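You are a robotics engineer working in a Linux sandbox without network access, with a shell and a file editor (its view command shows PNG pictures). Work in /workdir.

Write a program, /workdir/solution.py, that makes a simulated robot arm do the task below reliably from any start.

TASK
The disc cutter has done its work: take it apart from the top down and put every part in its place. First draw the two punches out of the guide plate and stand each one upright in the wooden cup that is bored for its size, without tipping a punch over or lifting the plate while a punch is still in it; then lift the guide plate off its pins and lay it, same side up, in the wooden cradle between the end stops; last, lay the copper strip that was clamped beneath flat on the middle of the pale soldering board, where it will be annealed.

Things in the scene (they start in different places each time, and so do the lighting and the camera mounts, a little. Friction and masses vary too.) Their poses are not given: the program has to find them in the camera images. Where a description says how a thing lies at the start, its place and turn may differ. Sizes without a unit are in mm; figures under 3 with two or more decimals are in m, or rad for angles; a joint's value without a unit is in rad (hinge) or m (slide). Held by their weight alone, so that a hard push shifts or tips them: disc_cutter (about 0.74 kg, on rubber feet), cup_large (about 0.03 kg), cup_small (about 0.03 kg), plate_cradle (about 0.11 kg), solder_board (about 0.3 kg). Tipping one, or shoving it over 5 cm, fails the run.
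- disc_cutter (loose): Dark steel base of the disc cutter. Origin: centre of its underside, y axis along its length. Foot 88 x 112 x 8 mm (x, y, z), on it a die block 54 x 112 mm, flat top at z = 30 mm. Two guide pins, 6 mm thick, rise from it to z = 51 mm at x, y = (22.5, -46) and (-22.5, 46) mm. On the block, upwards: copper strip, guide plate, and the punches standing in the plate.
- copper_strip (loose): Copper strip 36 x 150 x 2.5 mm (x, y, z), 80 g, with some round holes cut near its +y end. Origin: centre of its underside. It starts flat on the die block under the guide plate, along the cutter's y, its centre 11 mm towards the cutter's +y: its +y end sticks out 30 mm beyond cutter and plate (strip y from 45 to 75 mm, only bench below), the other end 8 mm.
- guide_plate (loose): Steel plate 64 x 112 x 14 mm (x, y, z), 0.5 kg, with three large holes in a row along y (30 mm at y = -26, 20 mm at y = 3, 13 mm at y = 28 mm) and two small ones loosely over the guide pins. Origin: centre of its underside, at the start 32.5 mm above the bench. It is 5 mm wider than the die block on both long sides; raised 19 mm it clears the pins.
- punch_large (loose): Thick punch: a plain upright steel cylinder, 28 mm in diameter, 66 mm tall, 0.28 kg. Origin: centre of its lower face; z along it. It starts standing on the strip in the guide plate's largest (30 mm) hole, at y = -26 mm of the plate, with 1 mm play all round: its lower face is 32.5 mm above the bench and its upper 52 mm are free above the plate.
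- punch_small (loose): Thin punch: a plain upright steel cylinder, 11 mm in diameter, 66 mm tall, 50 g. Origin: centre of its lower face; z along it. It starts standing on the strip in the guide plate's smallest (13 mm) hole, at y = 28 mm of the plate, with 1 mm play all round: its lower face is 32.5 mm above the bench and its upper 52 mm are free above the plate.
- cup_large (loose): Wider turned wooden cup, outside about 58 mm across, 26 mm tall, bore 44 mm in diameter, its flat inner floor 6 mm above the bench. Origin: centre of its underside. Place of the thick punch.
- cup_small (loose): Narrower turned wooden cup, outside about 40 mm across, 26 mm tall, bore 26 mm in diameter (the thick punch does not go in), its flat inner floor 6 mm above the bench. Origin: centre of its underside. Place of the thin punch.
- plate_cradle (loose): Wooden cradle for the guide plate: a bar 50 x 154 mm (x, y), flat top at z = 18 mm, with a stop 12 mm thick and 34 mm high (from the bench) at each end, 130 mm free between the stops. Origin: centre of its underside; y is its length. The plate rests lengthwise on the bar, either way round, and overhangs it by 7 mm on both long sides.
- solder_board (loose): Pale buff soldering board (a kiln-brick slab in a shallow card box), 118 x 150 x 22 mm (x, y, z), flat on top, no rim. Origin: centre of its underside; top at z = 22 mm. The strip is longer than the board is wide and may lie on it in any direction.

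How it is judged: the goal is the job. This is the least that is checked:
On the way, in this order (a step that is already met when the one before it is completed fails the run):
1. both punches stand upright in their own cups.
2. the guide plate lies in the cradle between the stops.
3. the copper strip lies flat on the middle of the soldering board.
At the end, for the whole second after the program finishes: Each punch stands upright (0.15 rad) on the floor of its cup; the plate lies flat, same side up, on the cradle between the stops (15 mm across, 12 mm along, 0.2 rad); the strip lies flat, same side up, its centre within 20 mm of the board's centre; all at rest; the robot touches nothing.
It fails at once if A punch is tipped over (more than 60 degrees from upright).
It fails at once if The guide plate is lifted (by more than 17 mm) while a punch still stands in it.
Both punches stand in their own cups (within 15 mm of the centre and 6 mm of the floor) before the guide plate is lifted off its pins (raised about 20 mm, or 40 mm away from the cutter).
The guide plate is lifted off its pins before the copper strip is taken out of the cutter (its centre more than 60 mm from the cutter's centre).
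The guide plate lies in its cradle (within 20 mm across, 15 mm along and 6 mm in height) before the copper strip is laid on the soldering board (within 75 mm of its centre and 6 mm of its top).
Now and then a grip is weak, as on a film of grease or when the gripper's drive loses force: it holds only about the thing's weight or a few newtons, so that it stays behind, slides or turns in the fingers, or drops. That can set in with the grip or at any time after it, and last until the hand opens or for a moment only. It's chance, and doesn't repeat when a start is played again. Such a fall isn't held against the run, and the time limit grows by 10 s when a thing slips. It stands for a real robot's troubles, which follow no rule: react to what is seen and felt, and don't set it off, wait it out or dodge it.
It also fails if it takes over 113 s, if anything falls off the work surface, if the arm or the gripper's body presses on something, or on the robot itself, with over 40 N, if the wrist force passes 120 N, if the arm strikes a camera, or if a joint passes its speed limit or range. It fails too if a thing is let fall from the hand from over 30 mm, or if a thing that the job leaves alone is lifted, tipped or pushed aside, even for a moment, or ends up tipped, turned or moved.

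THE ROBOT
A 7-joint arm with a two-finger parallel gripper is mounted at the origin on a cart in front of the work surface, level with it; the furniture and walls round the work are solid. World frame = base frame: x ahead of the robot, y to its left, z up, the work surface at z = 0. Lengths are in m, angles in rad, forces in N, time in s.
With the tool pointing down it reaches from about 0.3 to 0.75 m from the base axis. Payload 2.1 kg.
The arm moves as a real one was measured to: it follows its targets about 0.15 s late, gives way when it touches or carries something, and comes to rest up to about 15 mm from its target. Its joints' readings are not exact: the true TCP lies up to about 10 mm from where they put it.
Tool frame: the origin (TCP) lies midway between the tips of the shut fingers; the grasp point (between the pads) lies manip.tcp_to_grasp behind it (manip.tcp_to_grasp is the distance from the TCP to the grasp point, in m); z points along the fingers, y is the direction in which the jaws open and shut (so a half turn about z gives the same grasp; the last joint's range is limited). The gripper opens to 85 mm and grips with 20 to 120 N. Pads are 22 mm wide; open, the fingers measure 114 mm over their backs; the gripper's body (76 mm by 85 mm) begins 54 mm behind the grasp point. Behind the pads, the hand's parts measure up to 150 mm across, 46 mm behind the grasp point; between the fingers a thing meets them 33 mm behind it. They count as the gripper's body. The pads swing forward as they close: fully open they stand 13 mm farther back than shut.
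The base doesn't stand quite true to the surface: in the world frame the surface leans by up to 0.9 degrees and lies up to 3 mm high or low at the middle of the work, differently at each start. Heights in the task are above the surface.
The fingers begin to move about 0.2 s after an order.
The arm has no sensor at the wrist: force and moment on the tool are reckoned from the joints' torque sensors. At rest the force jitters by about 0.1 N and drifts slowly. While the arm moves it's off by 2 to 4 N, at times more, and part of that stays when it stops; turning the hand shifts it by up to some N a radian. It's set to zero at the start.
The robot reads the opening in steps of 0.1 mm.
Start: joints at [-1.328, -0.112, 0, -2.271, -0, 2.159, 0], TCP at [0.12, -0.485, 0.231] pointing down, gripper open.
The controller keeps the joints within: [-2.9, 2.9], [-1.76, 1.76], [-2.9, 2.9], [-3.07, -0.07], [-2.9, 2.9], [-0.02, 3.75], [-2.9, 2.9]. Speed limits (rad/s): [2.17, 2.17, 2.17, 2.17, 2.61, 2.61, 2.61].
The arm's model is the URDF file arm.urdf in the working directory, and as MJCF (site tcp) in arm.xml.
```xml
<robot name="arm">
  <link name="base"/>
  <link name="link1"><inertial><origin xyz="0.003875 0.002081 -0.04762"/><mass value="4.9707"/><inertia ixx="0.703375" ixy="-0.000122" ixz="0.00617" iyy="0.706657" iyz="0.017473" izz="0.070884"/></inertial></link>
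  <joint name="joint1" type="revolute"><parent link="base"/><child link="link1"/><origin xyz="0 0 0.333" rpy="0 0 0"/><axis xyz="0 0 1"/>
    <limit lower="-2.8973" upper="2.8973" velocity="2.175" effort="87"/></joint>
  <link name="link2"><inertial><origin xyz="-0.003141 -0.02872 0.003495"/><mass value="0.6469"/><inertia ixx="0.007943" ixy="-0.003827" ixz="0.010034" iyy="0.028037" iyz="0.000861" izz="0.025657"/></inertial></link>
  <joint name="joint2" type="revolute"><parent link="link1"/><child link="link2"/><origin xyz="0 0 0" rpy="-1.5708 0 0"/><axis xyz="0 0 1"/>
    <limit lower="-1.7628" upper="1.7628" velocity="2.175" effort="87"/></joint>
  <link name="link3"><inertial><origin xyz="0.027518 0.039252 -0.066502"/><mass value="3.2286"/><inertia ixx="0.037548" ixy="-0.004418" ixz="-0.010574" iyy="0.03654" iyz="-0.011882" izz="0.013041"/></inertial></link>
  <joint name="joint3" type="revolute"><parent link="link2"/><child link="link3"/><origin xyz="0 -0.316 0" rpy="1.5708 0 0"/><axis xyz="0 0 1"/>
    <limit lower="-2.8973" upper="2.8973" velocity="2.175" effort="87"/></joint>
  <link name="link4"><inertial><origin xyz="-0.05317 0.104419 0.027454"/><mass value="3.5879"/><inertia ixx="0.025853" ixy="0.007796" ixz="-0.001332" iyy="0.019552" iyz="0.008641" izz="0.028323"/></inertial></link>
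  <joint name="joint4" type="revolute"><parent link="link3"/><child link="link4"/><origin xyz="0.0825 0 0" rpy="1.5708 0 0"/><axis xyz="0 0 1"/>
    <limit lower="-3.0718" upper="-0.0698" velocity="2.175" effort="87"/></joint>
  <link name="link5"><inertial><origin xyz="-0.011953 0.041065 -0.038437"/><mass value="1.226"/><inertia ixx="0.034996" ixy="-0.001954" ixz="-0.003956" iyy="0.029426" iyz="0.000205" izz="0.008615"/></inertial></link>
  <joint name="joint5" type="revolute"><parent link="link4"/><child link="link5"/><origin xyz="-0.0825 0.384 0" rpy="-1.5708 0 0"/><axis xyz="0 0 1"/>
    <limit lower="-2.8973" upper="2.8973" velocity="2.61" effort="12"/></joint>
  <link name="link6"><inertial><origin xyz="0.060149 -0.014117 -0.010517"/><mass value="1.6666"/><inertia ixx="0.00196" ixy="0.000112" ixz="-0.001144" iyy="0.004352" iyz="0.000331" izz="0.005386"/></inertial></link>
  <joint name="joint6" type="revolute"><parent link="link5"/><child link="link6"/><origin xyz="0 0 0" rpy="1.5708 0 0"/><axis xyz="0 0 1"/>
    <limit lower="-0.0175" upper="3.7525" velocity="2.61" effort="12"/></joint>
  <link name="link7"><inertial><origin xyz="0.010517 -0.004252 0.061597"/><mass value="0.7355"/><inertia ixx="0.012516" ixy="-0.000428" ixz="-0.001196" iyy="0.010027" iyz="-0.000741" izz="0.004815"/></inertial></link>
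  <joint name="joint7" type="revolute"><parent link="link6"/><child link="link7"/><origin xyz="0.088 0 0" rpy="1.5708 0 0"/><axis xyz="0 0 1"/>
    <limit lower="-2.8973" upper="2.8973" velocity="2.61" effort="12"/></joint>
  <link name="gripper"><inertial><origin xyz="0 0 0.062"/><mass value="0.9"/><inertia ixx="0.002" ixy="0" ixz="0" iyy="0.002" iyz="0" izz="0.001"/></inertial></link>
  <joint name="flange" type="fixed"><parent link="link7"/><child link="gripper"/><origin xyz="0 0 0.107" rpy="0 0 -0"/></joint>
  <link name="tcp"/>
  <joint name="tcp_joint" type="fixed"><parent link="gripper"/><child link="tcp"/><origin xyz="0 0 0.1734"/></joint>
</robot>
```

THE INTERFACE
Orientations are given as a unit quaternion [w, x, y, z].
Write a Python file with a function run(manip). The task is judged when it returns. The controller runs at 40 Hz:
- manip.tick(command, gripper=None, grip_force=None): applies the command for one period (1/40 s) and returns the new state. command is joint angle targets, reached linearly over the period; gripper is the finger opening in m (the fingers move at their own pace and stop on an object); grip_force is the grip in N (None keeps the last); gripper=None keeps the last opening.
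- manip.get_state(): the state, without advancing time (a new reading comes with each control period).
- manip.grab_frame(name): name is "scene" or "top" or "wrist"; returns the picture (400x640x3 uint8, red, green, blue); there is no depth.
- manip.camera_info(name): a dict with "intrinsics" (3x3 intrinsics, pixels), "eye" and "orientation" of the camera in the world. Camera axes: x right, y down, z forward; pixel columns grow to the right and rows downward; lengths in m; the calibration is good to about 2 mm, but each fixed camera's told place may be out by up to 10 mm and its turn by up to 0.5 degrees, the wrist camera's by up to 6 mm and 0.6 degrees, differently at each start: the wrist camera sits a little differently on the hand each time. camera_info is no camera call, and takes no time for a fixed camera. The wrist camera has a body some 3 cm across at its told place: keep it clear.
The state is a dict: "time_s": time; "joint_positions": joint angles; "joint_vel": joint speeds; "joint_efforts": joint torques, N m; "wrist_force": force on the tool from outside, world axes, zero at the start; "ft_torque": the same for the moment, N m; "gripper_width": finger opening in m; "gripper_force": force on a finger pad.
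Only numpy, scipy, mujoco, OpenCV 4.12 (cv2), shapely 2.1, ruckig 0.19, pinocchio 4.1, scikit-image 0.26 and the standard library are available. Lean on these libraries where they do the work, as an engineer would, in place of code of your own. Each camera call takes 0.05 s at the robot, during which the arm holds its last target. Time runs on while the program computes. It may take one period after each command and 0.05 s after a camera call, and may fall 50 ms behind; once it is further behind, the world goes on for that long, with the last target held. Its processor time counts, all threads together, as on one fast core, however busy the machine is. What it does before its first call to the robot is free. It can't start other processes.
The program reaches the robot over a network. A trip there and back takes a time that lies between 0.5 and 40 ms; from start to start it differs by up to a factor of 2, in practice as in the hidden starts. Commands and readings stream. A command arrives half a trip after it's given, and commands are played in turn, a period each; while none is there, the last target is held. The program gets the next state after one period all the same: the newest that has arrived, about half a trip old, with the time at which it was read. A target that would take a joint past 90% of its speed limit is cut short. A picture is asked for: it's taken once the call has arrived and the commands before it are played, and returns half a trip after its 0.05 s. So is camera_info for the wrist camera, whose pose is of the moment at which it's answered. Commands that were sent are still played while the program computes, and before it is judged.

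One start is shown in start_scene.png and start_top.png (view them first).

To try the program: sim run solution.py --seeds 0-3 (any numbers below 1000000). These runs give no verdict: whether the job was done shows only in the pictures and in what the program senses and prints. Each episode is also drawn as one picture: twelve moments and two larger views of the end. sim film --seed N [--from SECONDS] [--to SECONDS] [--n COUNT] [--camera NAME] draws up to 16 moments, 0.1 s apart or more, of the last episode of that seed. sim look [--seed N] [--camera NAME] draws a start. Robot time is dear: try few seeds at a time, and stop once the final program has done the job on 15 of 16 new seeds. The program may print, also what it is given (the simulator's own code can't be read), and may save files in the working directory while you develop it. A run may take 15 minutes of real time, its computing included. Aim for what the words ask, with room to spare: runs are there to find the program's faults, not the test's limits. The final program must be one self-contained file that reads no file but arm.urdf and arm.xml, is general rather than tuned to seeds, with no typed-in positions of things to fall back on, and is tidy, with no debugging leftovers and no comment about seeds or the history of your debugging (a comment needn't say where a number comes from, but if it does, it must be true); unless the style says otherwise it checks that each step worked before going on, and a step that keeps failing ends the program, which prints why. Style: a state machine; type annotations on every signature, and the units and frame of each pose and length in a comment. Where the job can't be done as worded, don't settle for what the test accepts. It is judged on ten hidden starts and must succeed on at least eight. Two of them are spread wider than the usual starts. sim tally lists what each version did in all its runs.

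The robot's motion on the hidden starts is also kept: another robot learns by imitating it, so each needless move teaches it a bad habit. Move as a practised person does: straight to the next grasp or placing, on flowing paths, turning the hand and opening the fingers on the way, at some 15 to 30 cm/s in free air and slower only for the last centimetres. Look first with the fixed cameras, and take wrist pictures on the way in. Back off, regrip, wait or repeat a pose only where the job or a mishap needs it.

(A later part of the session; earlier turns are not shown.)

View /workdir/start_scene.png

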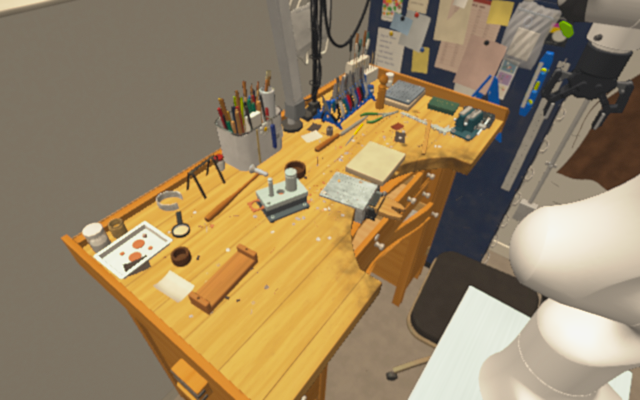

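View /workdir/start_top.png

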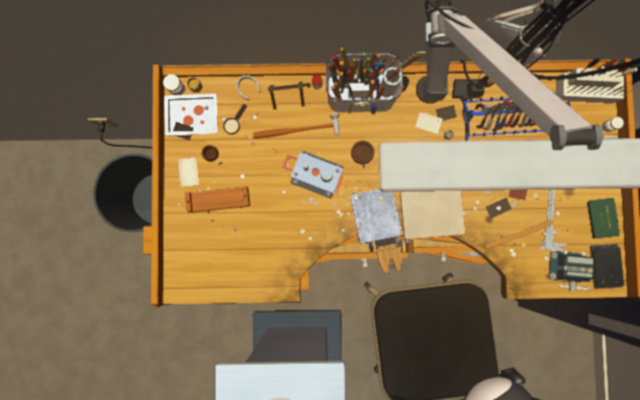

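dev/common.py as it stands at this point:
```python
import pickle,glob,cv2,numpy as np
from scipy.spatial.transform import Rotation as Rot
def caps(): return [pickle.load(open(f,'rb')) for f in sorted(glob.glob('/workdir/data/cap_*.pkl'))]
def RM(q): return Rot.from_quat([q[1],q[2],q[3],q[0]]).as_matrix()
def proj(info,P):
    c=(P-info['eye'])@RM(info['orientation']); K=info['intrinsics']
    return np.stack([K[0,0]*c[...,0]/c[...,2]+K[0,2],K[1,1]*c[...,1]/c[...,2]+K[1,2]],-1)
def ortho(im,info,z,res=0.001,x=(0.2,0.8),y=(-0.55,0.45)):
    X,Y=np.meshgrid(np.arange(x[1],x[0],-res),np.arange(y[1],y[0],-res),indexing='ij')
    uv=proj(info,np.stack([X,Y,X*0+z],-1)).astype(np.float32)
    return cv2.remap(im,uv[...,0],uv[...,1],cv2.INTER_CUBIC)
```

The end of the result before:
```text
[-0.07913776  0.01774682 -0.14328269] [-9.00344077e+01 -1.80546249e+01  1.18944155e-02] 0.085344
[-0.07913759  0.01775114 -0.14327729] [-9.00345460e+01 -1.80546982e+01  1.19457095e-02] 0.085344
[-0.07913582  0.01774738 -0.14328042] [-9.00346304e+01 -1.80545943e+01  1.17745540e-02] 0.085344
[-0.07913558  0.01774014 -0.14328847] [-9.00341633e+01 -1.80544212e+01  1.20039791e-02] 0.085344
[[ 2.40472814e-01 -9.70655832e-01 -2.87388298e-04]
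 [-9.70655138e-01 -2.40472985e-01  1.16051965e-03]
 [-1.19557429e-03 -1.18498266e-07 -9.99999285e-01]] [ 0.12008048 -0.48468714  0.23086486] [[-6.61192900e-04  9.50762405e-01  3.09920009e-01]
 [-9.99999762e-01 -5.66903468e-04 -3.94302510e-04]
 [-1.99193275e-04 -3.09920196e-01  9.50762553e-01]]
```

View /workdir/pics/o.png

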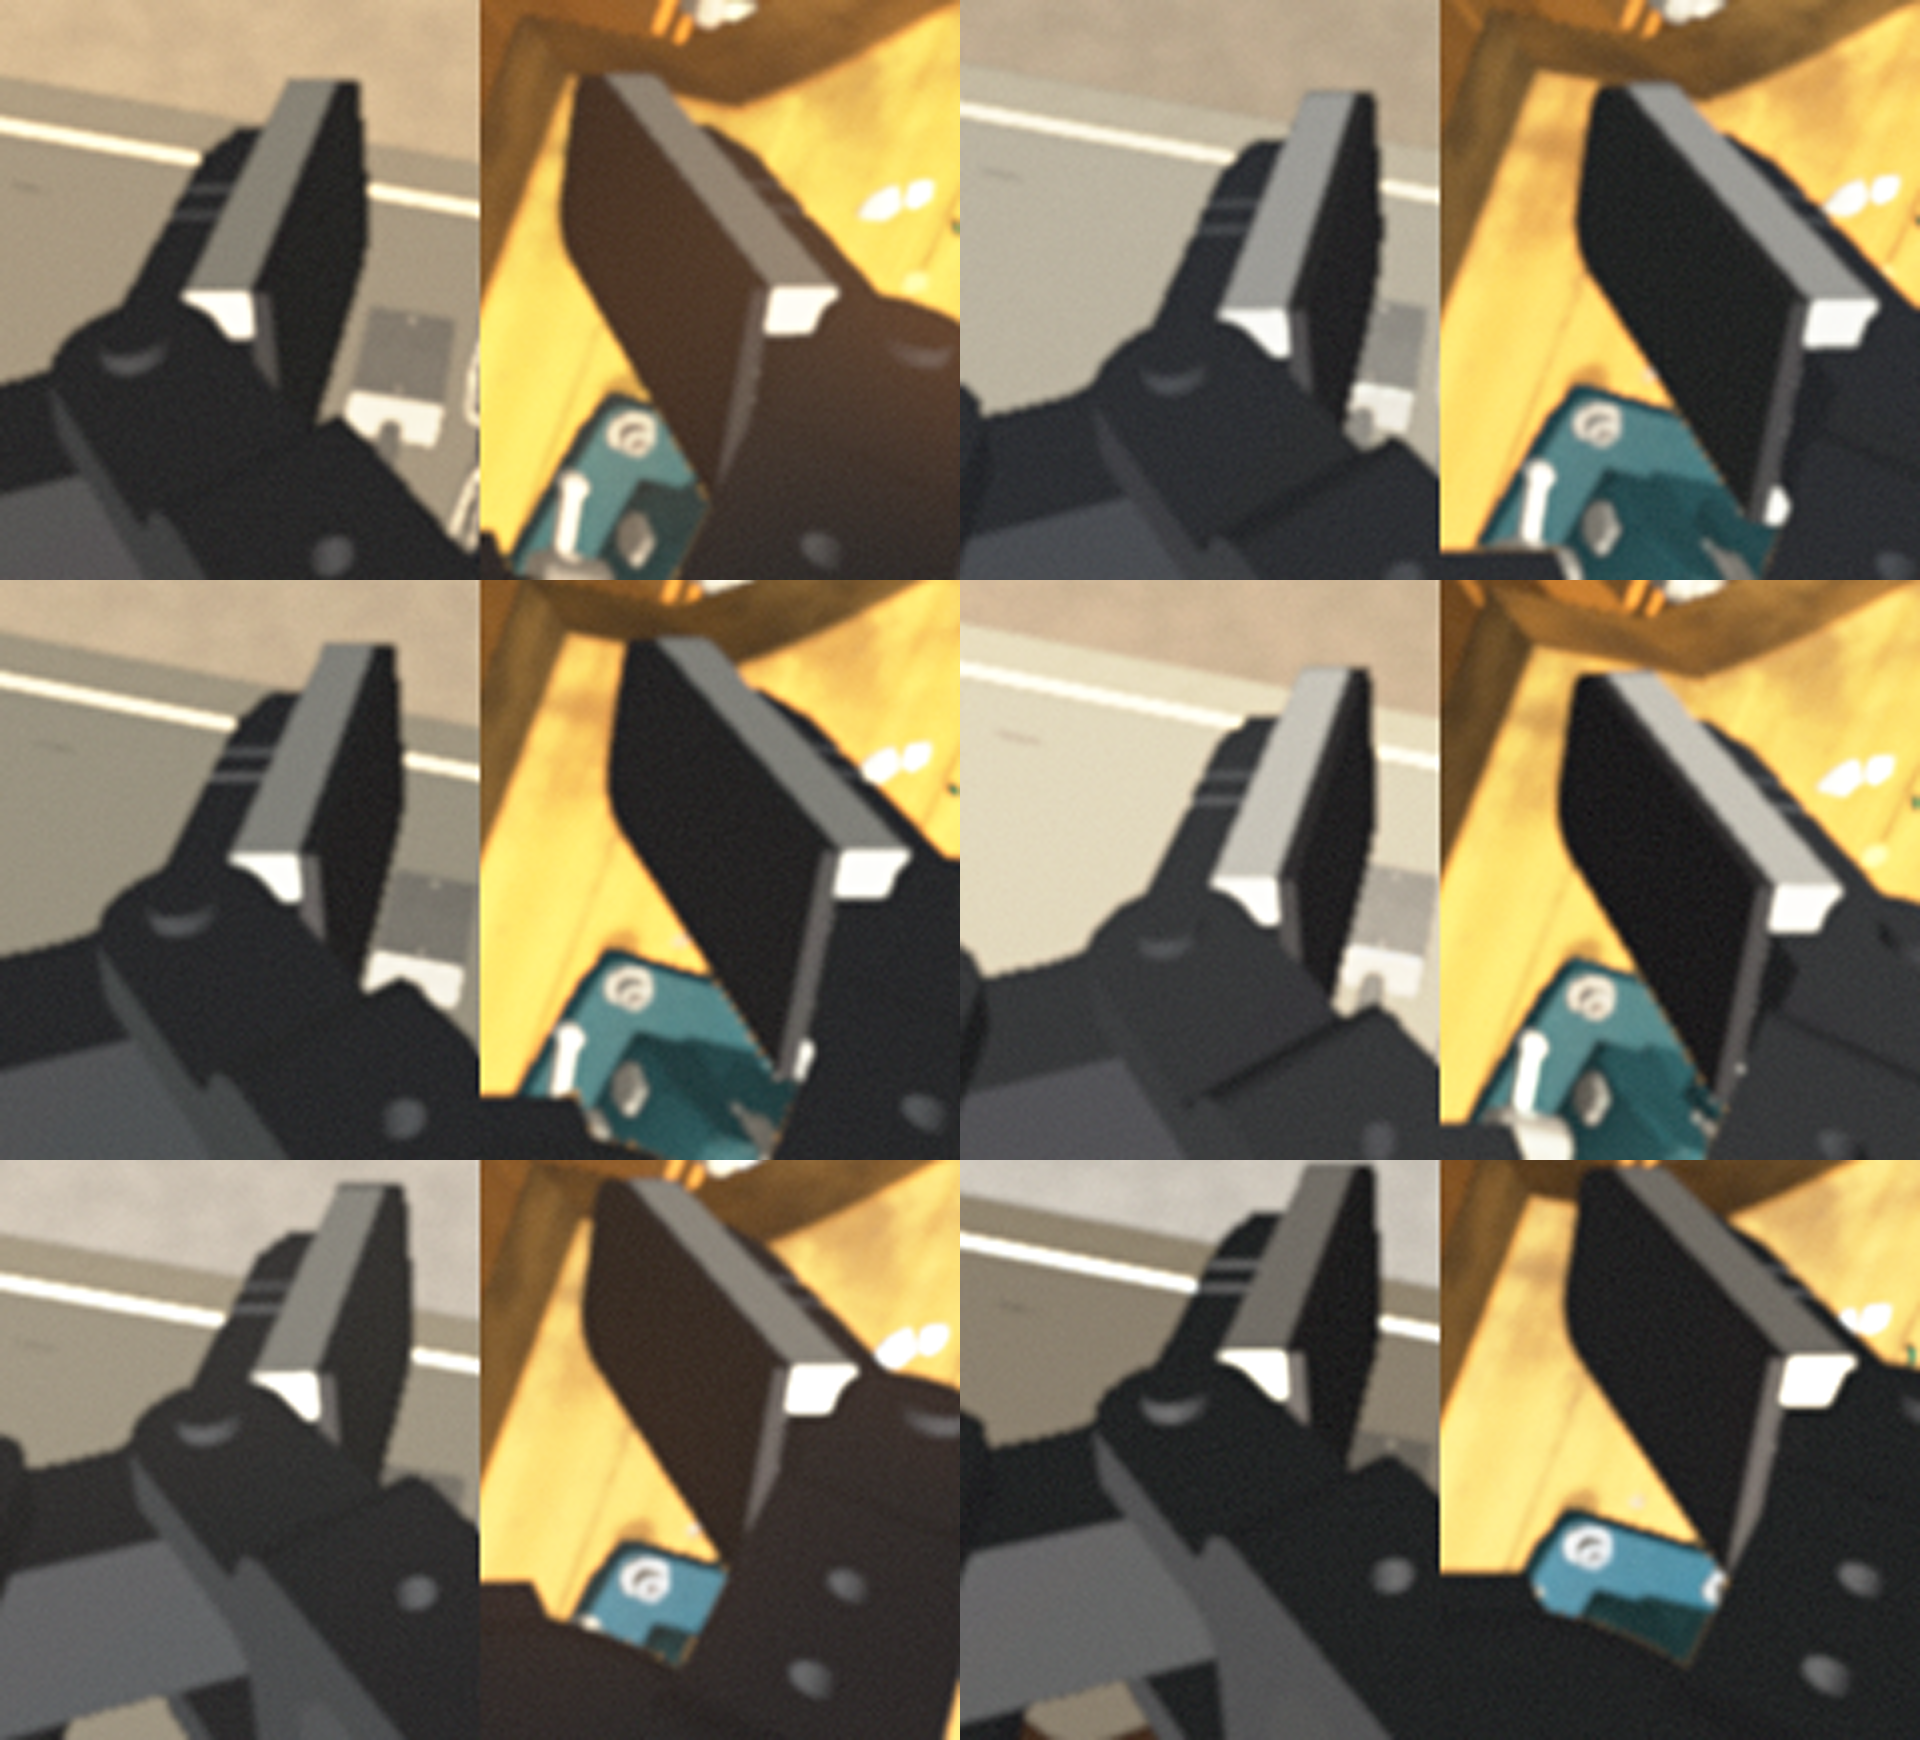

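```bash
cd /workdir; cat > dev/ex1.py <<'E'
import pickle, numpy as np, mujoco
from scipy.spatial.transform import Rotation as Rot
m=mujoco.MjModel.from_xml_path('arm.xml');d=mujoco.MjData(m)
def fk(q):
    d.qpos[:]=q;mujoco.mj_kinematics(m,d);mujoco.mj_comPos(m,d);return d.site_xpos[0].copy(),d.site_xmat[0].reshape(3,3).copy()
def down(y): c,s=np.cos(y),np.sin(y);return np.array([[c,s,0],[s,-c,0],[0,0,-1.]])
def ik(q,p,R):
    q=q.copy()
    for i in range(4):
        pp,RR=fk(q);J=np.zeros((6,7));mujoco.mj_jacSite(m,d,J[:3],J[3:],0)
        e=np.r_[p-pp,Rot.from_matrix(R@RR.T).as_rotvec()];J[:,2]=0
        q+=np.linalg.lstsq(J,e,rcond=1e-6)[0]
    return q
def run(manip):
    L=[];P=[];s=manip.get_state();S={'q':s['joint_positions'].copy(),'x':np.r_[fk(s['joint_positions'])[0],-1.328],'g':0.085}
    def tick():
        s=manip.tick(S['q'],S['g'],40);L.append((S['q'].copy(),S['x'].copy(),S['g'],s))
    def pic(n='wrist'):
        a=manip.get_state();im=manip.grab_frame(n);b=manip.get_state();P.append((len(L),a,im,b))
    def move(x,T,hold=0.8,pics=()):
        x0=S['x'].copy();n=int(T*40)
        for i in range(1,n+1):
            u=i/n;u=u**3*(10-15*u+6*u*u);S['x']=x0+u*(np.array(x)-x0);S['q']=ik(S['q'],S['x'][:3],down(S['x'][3]));tick()
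            if i in pics: pic()
        for i in range(int(hold*40)):tick()
        pic()
    pic();Y=-1.571-0.4
    move([0.45,-0.25,0.2,Y],2.0,0.6)
    move([0.62,-0.085,0.17,Y],1.5,1.5,pics=(30,45))
    move([0.62,-0.085,0.13,Y],0.7)
    for g in (0.07,0.05,0.03,0.011,0.0,0.085):
        S['g']=g
        for i in range(24):tick()
        pic()
    for dx in ([.003,0,0],[.006,0,0],[0,0,0],[0,.003,0],[0,.006,0],[0,0,0],[0,0,.003],[0,0,.006],[0,0,0]):
        move(np.array([0.62,-0.085,0.13,Y])+np.r_[dx,0],0.2,0.5)
    move([0.625,0.155,0.13,Y],1.5,pics=(30,))
    move([0.46,0.12,0.12,Y+.5],1.2)
    move([0.46,0.12,0.06,Y+.5],2.0)
    move([0.46,0.12,0.14,Y+.5],1.0)
    move([0.565,-0.41,0.14,-1.4],2.5)
    move([0.633,-0.24,0.13,-1.4],1.2)
    pickle.dump((L,P),open('data/ex1.pkl','wb'))
E
sim run dev/ex1.py --seeds 0
```

```text
seed 0: ran (34.76 s)
  peaks (forces smoothed over 0.04 s; joint_speed as a share of its limit): {'wrist_N': 2.8, 'joint_speed': 0.54}
seed 0 drawn, picture: /workdir/pics/film_25_0.png
1 run
```

```bash
cd /workdir; python -c "import matplotlib" ; cat > dev/a1.py <<'E'
from common import *
import sys;sys.path.insert(0,'dev')
from ex1 import fk
np.set_printoptions(precision=2,suppress=True,linewidth=200)
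L,P=pickle.load(open('data/ex1.pkl','rb'))
for k,(i,a,im,b) in enumerate(P):
    q,x,g,s=L[max(i-1,0)]
    print(k,i,round(a['time_s'],3),round(b['time_s'],3),round(L[min(i,len(L)-1)][3]['time_s'],3),'err',(fk(s['joint_positions'])[0]-x[:3])*1e3,'dq',(s['joint_positions']-q)*1e3,'F',s['wrist_force'],round(s['gripper_width'],4),s['gripper_force'])
for i in list(range(104,200,3)): q,x,g,s=L[i];print(i,round(s['time_s'],3),(fk(s['joint_positions'])[0]-x[:3])*1e3,(s['joint_positions']-q)*1e3,s['joint_vel'],s['wrist_force'])
print([round(l[3]['gripper_width']*1e3,1) for l in L[284:430]])
ids=[1,2,4,5,7,9,21,22,23,24,26,27]
cv2.imwrite('pics/o.png',np.vstack([np.hstack([P[j][2] for j in ids[i:i+3]]) for i in range(0,12,3)])[:,:,::-1])
E
python dev/a1.py
```

View /workdir/pics/o.png

View /workdir/pics/film_25_0.png

```text
0 0 0.0 0.067 0.092 err [-0.01 -0.01  0.  ] dq [-0.02  0.87 -0.    1.27  0.   -1.59 -0.07] F [ 0.02 -0.12  0.08] 0.0853 0.0
1 104 2.667 2.75 2.775 err [-5.61  2.59 -0.8 ] dq [-20.57  -8.19  19.89  -9.16   0.01 -11.08 -13.49] F [ 1.08 -0.22 -2.31] 0.085 0.0
2 134 3.5 3.575 3.6 err [-44.86 -28.63   8.49] dq [-97.26 -95.34  19.92 -97.03   0.02  -8.68 -97.2 ] F [ 0.65 -0.91 -0.51] 0.085 0.0
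3 149 3.95 4.033 4.058 err [-36.4  -22.97   6.9 ] dq [ -70.25  -96.53   20.04 -118.34    0.02   22.51  -69.78] F [ 0.61 -2.19 -0.31] 0.085 0.0
4 224 5.908 5.992 6.017 err [-1.77  0.55 -1.14] dq [-17.03 -12.07  16.96 -24.29   0.02  24.47 -12.3 ] F [ 1.2  -1.29 -0.58] 0.085 0.0
5 284 7.492 7.575 7.6 err [-5.6   1.28 -2.18] dq [-17.03   3.56  16.96   5.19   0.03 -26.4  -12.3 ] F [ 0.62 -0.06 -0.56] 0.085 0.0
6 308 8.175 8.258 8.283 err [-5.57  1.27 -2.17] dq [-17.03   3.56  16.96   5.18   0.03 -26.28 -12.3 ] F [ 1.15  0.06 -0.52] 0.07 0.0
7 332 8.858 8.942 8.967 err [-5.56  1.27 -2.17] dq [-17.03   3.56  16.96   5.19   0.03 -26.26 -12.3 ] F [ 1.06 -0.09 -0.42] 0.05 0.0
8 356 9.542 9.625 9.65 err [-5.56  1.27 -2.17] dq [-17.03   3.56  16.96   5.18   0.03 -26.25 -12.3 ] F [ 1.02 -0.32 -0.43] 0.03 0.0
9 380 10.225 10.3 10.325 err [-5.56  1.27 -2.17] dq [-17.03   3.56  16.96   5.18   0.03 -26.24 -12.3 ] F [ 0.9  -0.66 -0.02] 0.011 0.0
10 404 10.9 10.983 11.008 err [-5.56  1.27 -2.17] dq [-17.03   3.56  16.96   5.19   0.03 -26.25 -12.3 ] F [ 1.03 -0.62  0.24] 0.0 0.0
11 428 11.583 11.658 11.683 err [-5.55  1.27 -2.17] dq [-17.03   3.56  16.96   5.19   0.03 -26.24 -12.3 ] F [ 0.92 -0.78 -0.17] 0.0544 0.0
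12 456 12.358 12.442 12.467 err [-7.08  1.22 -0.89] dq [-17.42  -4.54  16.96  -4.5    0.03 -21.38 -12.95] F [ 1.63 -1.06 -1.25] 0.085 0.0
13 484 13.142 13.225 13.25 err [-8.2   1.39  0.65] dq [-17.36 -12.31  16.96 -13.11   0.03 -16.8  -13.6 ] F [ 2.87 -0.82 -0.77] 0.085 0.0
14 512 13.925 14.008 14.033 err [-3.5   1.24 -0.53] dq [-16.07   3.94  16.46   9.5    0.03 -25.9  -12.3 ] F [ 3.07 -1.73 -0.54] 0.085 0.0
15 540 14.708 14.792 14.817 err [-3.22  1.17 -0.63] dq [-15.97   5.02  16.33  10.97   0.03 -26.51 -13.16] F [ 2.39 -2.83 -0.81] 0.085 0.0
16 568 15.492 15.567 15.592 err [-3.09  1.14 -0.86] dq [-15.86   6.07  16.22  12.05   0.03 -27.09 -13.21] F [ 1.36 -3.31 -0.21] 0.085 0.0
17 596 16.267 16.35 16.375 err [-3.91  1.   -0.89] dq [ -6.35   3.94   6.74   8.73   0.03 -25.9   -3.7 ] F [ 1.5   0.68 -0.57] 0.085 0.0
18 624 17.05 17.125 17.15 err [-3.91  1.   -3.89] dq [ -6.35   8.32   6.74   6.87   0.03 -19.66  -3.7 ] F [ 1.58  0.72 -1.08] 0.085 0.0
19 652 17.825 17.908 17.933 err [-1.99  0.73 -4.85] dq [ -6.35  12.08   6.74   8.85   0.03 -13.4   -3.7 ] F [ 0.29 -2.21 -2.93] 0.085 0.0
20 680 18.608 18.683 18.708 err [-3.68  0.96 -0.43] dq [ -6.36   3.37   6.74   8.97   0.03 -25.91  -3.7 ] F [ 1.41 -3.48 -1.66] 0.085 0.0
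21 710 19.433 19.517 19.542 err [ -2.83 -46.1   -2.47] dq [-91.1    9.65  16.18  13.91   0.03 -29.39 -95.68] F [ 2.5  -1.74 -1.02] 0.085 0.0
22 772 21.067 21.15 21.175 err [-5.25 -1.12 -0.14] dq [-16.55 -12.19  16.12 -18.83   0.03   2.78 -14.  ] F [ 2.94 -1.85 -1.34] 0.085 0.0
23 852 23.15 23.233 23.258 err [-2.44 -0.89 -2.95] dq [-16.78  16.51  16.12  19.89   0.01 -34.01  16.49] F [ 1.25  0.39 -1.67] 0.085 0.0
24 964 26.033 26.117 26.142 err [-5.28 -1.15  1.32] dq [-16.78  -4.85  16.11   5.92   0.03 -35.95  16.42] F [ 0.01  0.08 -0.45] 0.085 0.0
25 1036 27.917 27.992 28.017 err [ 2.15  0.25 -3.18] dq [-16.53   7.84  16.12  -2.52   0.01  17.71  16.17] F [ 1.51  1.04 -1.8 ] 0.085 0.0
26 1168 31.292 31.375 31.4 err [-1.57  1.32 -0.31] dq [ 18.12 -16.45 -18.   -31.28   0.03  27.76  18.16] F [-0.31  0.53  0.44] 0.085 0.0
27 1248 33.375 33.45 33.375 err [-0.24  1.03 -3.98] dq [-10.18  22.5   11.31  31.82   0.03 -34.98 -12.3 ] F [-1.82  0.45  1.3 ] 0.085 0.0
104 2.775 [-5.61  2.59 -0.8 ] [-20.59  -8.2   19.88  -9.17   0.01 -11.08 -13.46] [-0.  0.  0. -0.  0. -0.  0.] [ 1.09 -0.37 -2.45]
107 2.85 [-6.06  2.15 -0.72] [-21.75  -8.82  19.89  -9.69   0.01 -11.17 -14.61] [-0. -0.  0. -0.  0. -0.  0.] [ 0.97 -0.35 -2.41]
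110 2.925 [-7.85  0.42 -0.4 ] [-26.36 -11.32  19.88 -11.82   0.01 -11.55 -19.21] [ 0. -0.  0. -0.  0.  0.  0.] [ 1.25 -0.35 -2.42]
113 3.0 [-11.48  -2.98   0.27] [-35.49 -16.68  19.88 -16.42   0.01 -12.3  -28.31] [ 0.02  0.   -0.    0.   -0.    0.    0.02] [ 1.22 -0.67 -2.46]
116 3.075 [-16.76  -7.7    1.43] [-48.22 -25.48  19.89 -23.92   0.01 -13.4  -41.13] [ 0.06  0.01 -0.    0.01  0.    0.    0.06] [ 2.55 -1.13 -2.49]
119 3.15 [-22.94 -12.95   2.94] [-62.31 -36.99  19.89 -33.89   0.01 -14.68 -55.67] [ 0.14  0.04  0.    0.04 -0.   -0.    0.13] [ 1.28 -3.29 -2.24]
122 3.225 [-29.22 -17.97   4.54] [-75.47 -50.05  19.88 -45.76   0.01 -15.86 -69.79] [0.23 0.08 0.   0.08 0.   0.   0.21] [ 0.82 -3.19  1.01]
125 3.3 [-35.04 -22.21   6.01] [-86.06 -63.62  19.89 -59.03   0.01 -16.55 -81.78] [ 0.32  0.14 -0.    0.13 -0.    0.    0.3 ] [ 0.   -2.22 -1.68]
128 3.375 [-39.87 -25.48   7.23] [-93.27 -76.77  19.88 -73.21   0.01 -15.69 -90.62] [ 0.39  0.21 -0.    0.19 -0.    0.02  0.37] [ 0.69 -2.77 -0.46]
131 3.45 [-43.32 -27.75   8.11] [-96.84 -88.6   19.89 -87.73   0.01 -12.1  -95.82] [0.45 0.27 0.   0.26 0.   0.03 0.43] [-0.07 -1.79  0.97]
134 3.6 [-30.43 -13.53   5.96] [-60.6  -70.99  20.04 -74.48   0.01  -5.19 -61.93] [ 0.48  0.39  0.01  0.39 -0.    0.02  0.47] [ 0.77 -3.14 -1.98]
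137 3.675 [-32.92 -15.44   5.68] [-63.06 -77.36  20.04 -85.65   0.02  -0.65 -65.51] [ 0.32  0.33 -0.01  0.31  0.   -0.    0.3 ] [ 2.36  2.04 -0.41]
140 3.75 [-38.57 -21.82   5.39] [ -74.65  -88.57   20.04 -103.44    0.02    5.07  -75.98] [ 0.22  0.29 -0.    0.3  -0.    0.    0.25] [ 0.42 -1.03 -2.75]
143 3.825 [-41.48 -26.77   6.03] [ -82.06  -97.56   20.04 -116.67    0.02   11.59  -81.3 ] [0.3  0.33 0.   0.38 0.   0.   0.31] [ 0.86 -3.11 -0.94]
146 3.9 [-39.64 -26.2    6.84] [ -78.11  -99.64   20.04 -120.66    0.02   18.29  -77.02] [0.38 0.38 0.   0.45 0.   0.   0.38] [ 1.01 -2.55 -0.8 ]
149 4.058 [-19.28  -5.36   3.75] [-34.85 -59.77  20.04 -77.54   0.02  24.47 -35.82] [ 0.32  0.4   0.01  0.44 -0.    0.    0.31] [ 2.07  0.91 -0.03]
152 4.133 [-16.35  -2.99   1.71] [-29.69 -51.71  20.04 -72.91   0.02  29.52 -30.88] [ 0.15  0.28 -0.01  0.28 -0.   -0.    0.15] [ 3.85 -0.43 -0.48]
155 4.208 [-15.11  -4.39  -0.13] [-31.36 -45.87  20.01 -70.17   0.02  33.04 -30.77] [ 0.05  0.2  -0.    0.22 -0.   -0.    0.08] [ 2.07 -0.12 -1.51]
158 4.283 [-12.15  -5.37  -0.7 ] [-32.09 -38.57  20.   -62.01   0.02  34.97 -29.1 ] [ 0.06  0.16  0.    0.22 -0.   -0.    0.08] [ 1.79 -1.82 -1.82]
161 4.358 [-7.81 -3.67 -0.68] [-28.28 -29.51  20.   -49.51   0.02  34.8  -24.14] [ 0.08  0.13  0.    0.19 -0.   -0.03  0.09] [ 0.69 -2.37 -2.85]
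164 4.433 [-4.18 -0.5  -0.8 ] [-22.39 -21.07  20.   -37.59   0.02  32.13 -18.08] [ 0.07  0.1   0.    0.13  0.   -0.04  0.07] [ 1.75 -0.57 -1.46]
167 4.508 [-2.17  1.84 -1.1 ] [-18.22 -15.5   20.   -29.99   0.02  29.39 -13.86] [ 0.04  0.05 -0.    0.07 -0.   -0.03  0.04] [ 2.   -1.94 -0.  ]
170 4.583 [-1.5   2.43 -1.35] [-17.04 -12.78  19.91 -26.38   0.02  27.4  -12.34] [-0.    0.02 -0.    0.03  0.   -0.02  0.  ] [ 1.86 -1.74  0.01]
173 4.658 [-1.53  1.72 -1.36] [-17.04 -12.07  18.81 -25.14   0.03  26.08 -12.3 ] [ 0.    0.   -0.02  0.01 -0.   -0.01  0.  ] [ 1.05 -1.87 -0.35]
176 4.733 [-1.68  0.88 -1.23] [-17.04 -12.08  17.49 -24.66   0.02  25.22 -12.3 ] [-0.    0.   -0.01  0.01 -0.   -0.01  0.  ] [ 1.29 -1.36 -0.06]
179 4.808 [-1.72  0.54 -1.14] [-17.04 -12.07  16.97 -24.37   0.02  24.77 -12.3 ] [-0. -0.  0.  0.  0. -0.  0.] [ 1.22 -1.42 -0.48]
182 4.883 [-1.73  0.55 -1.13] [-17.03 -12.07  16.96 -24.29   0.02  24.59 -12.3 ] [-0.  0. -0. -0.  0. -0. -0.] [ 1.32 -1.21 -0.6 ]
185 4.958 [-1.76  0.55 -1.13] [-17.03 -12.08  16.96 -24.29   0.02  24.52 -12.3 ] [-0.  0.  0. -0. -0.  0.  0.] [ 1.25 -1.11 -0.67]
188 5.033 [-1.76  0.55 -1.14] [-17.03 -12.07  16.96 -24.29   0.02  24.49 -12.3 ] [ 0. -0.  0.  0. -0. -0. -0.] [ 1.3  -1.24 -0.67]
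191 5.108 [-1.77  0.55 -1.14] [-17.03 -12.07  16.96 -24.29   0.02  24.48 -12.3 ] [ 0.  0. -0.  0.  0.  0. -0.] [ 1.22 -1.37 -0.48]
194 5.183 [-1.77  0.55 -1.14] [-17.03 -12.07  16.96 -24.3    0.02  24.48 -12.3 ] [ 0. -0.  0. -0.  0.  0. -0.] [ 1.28 -1.27 -0.62]
197 5.258 [-1.77  0.55 -1.14] [-17.03 -12.07  16.96 -24.3    0.02  24.48 -12.3 ] [-0.  0.  0. -0.  0.  0. -0.] [ 1.2  -1.44 -0.48]
[85.0, 85.0, 85.0, 85.0, 85.0, 85.0, 85.0, 85.0, 85.0, 82.7, 79.4, 76.2, 72.8, 70.6, 70.1, 70.0, 70.0, 70.0, 70.0, 70.0, 70.0, 70.0, 70.0, 70.0, 70.0, 70.0, 70.0, 70.0, 70.0, 70.0, 70.0, 70.0, 70.0, 67.5, 64.2, 60.6, 57.0, 53.3, 50.6, 50.1, 50.1, 50.0, 50.0, 50.0, 50.0, 50.0, 50.0, 50.0, 50.0, 50.0, 50.0, 50.0, 50.0, 50.0, 50.0, 50.0, 50.0, 47.6, 44.1, 40.4, 36.7, 33.0, 30.6, 30.1, 30.0, 30.0, 30.0, 30.0, 30.0, 30.0, 30.0, 30.0, 30.0, 30.0, 30.0, 30.0, 30.0, 30.0, 30.0, 30.0, 30.0, 27.6, 24.1, 20.4, 16.7, 13.0, 11.3, 11.1, 11.0, 11.0, 11.0, 11.0, 11.0, 11.0, 11.0, 11.0, 11.0, 11.0, 11.0, 11.0, 11.0, 11.0, 11.0, 11.0, 11.0, 8.5, 5.0, 1.5, 0.2, 0.0, 0.0, 0.0, 0.0, 0.0, 0.0, 0.0, 0.0, 0.0, 0.0, 0.0, 0.0, 0.0, 0.0, 0.0, 0.0, 0.0, 0.0, 0.0, 0.0, 2.5, 5.9, 9.6, 13.3, 17.0, 20.8, 24.5, 28.3, 32.0, 35.7, 39.5, 43.2, 46.9, 50.6, 54.4, 68.9, 72.2]
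Traceback (most recent call last):
  File "<string>", line 1, in <module>
    import matplotlib
ModuleNotFoundError: No module named 'matplotlib'
```

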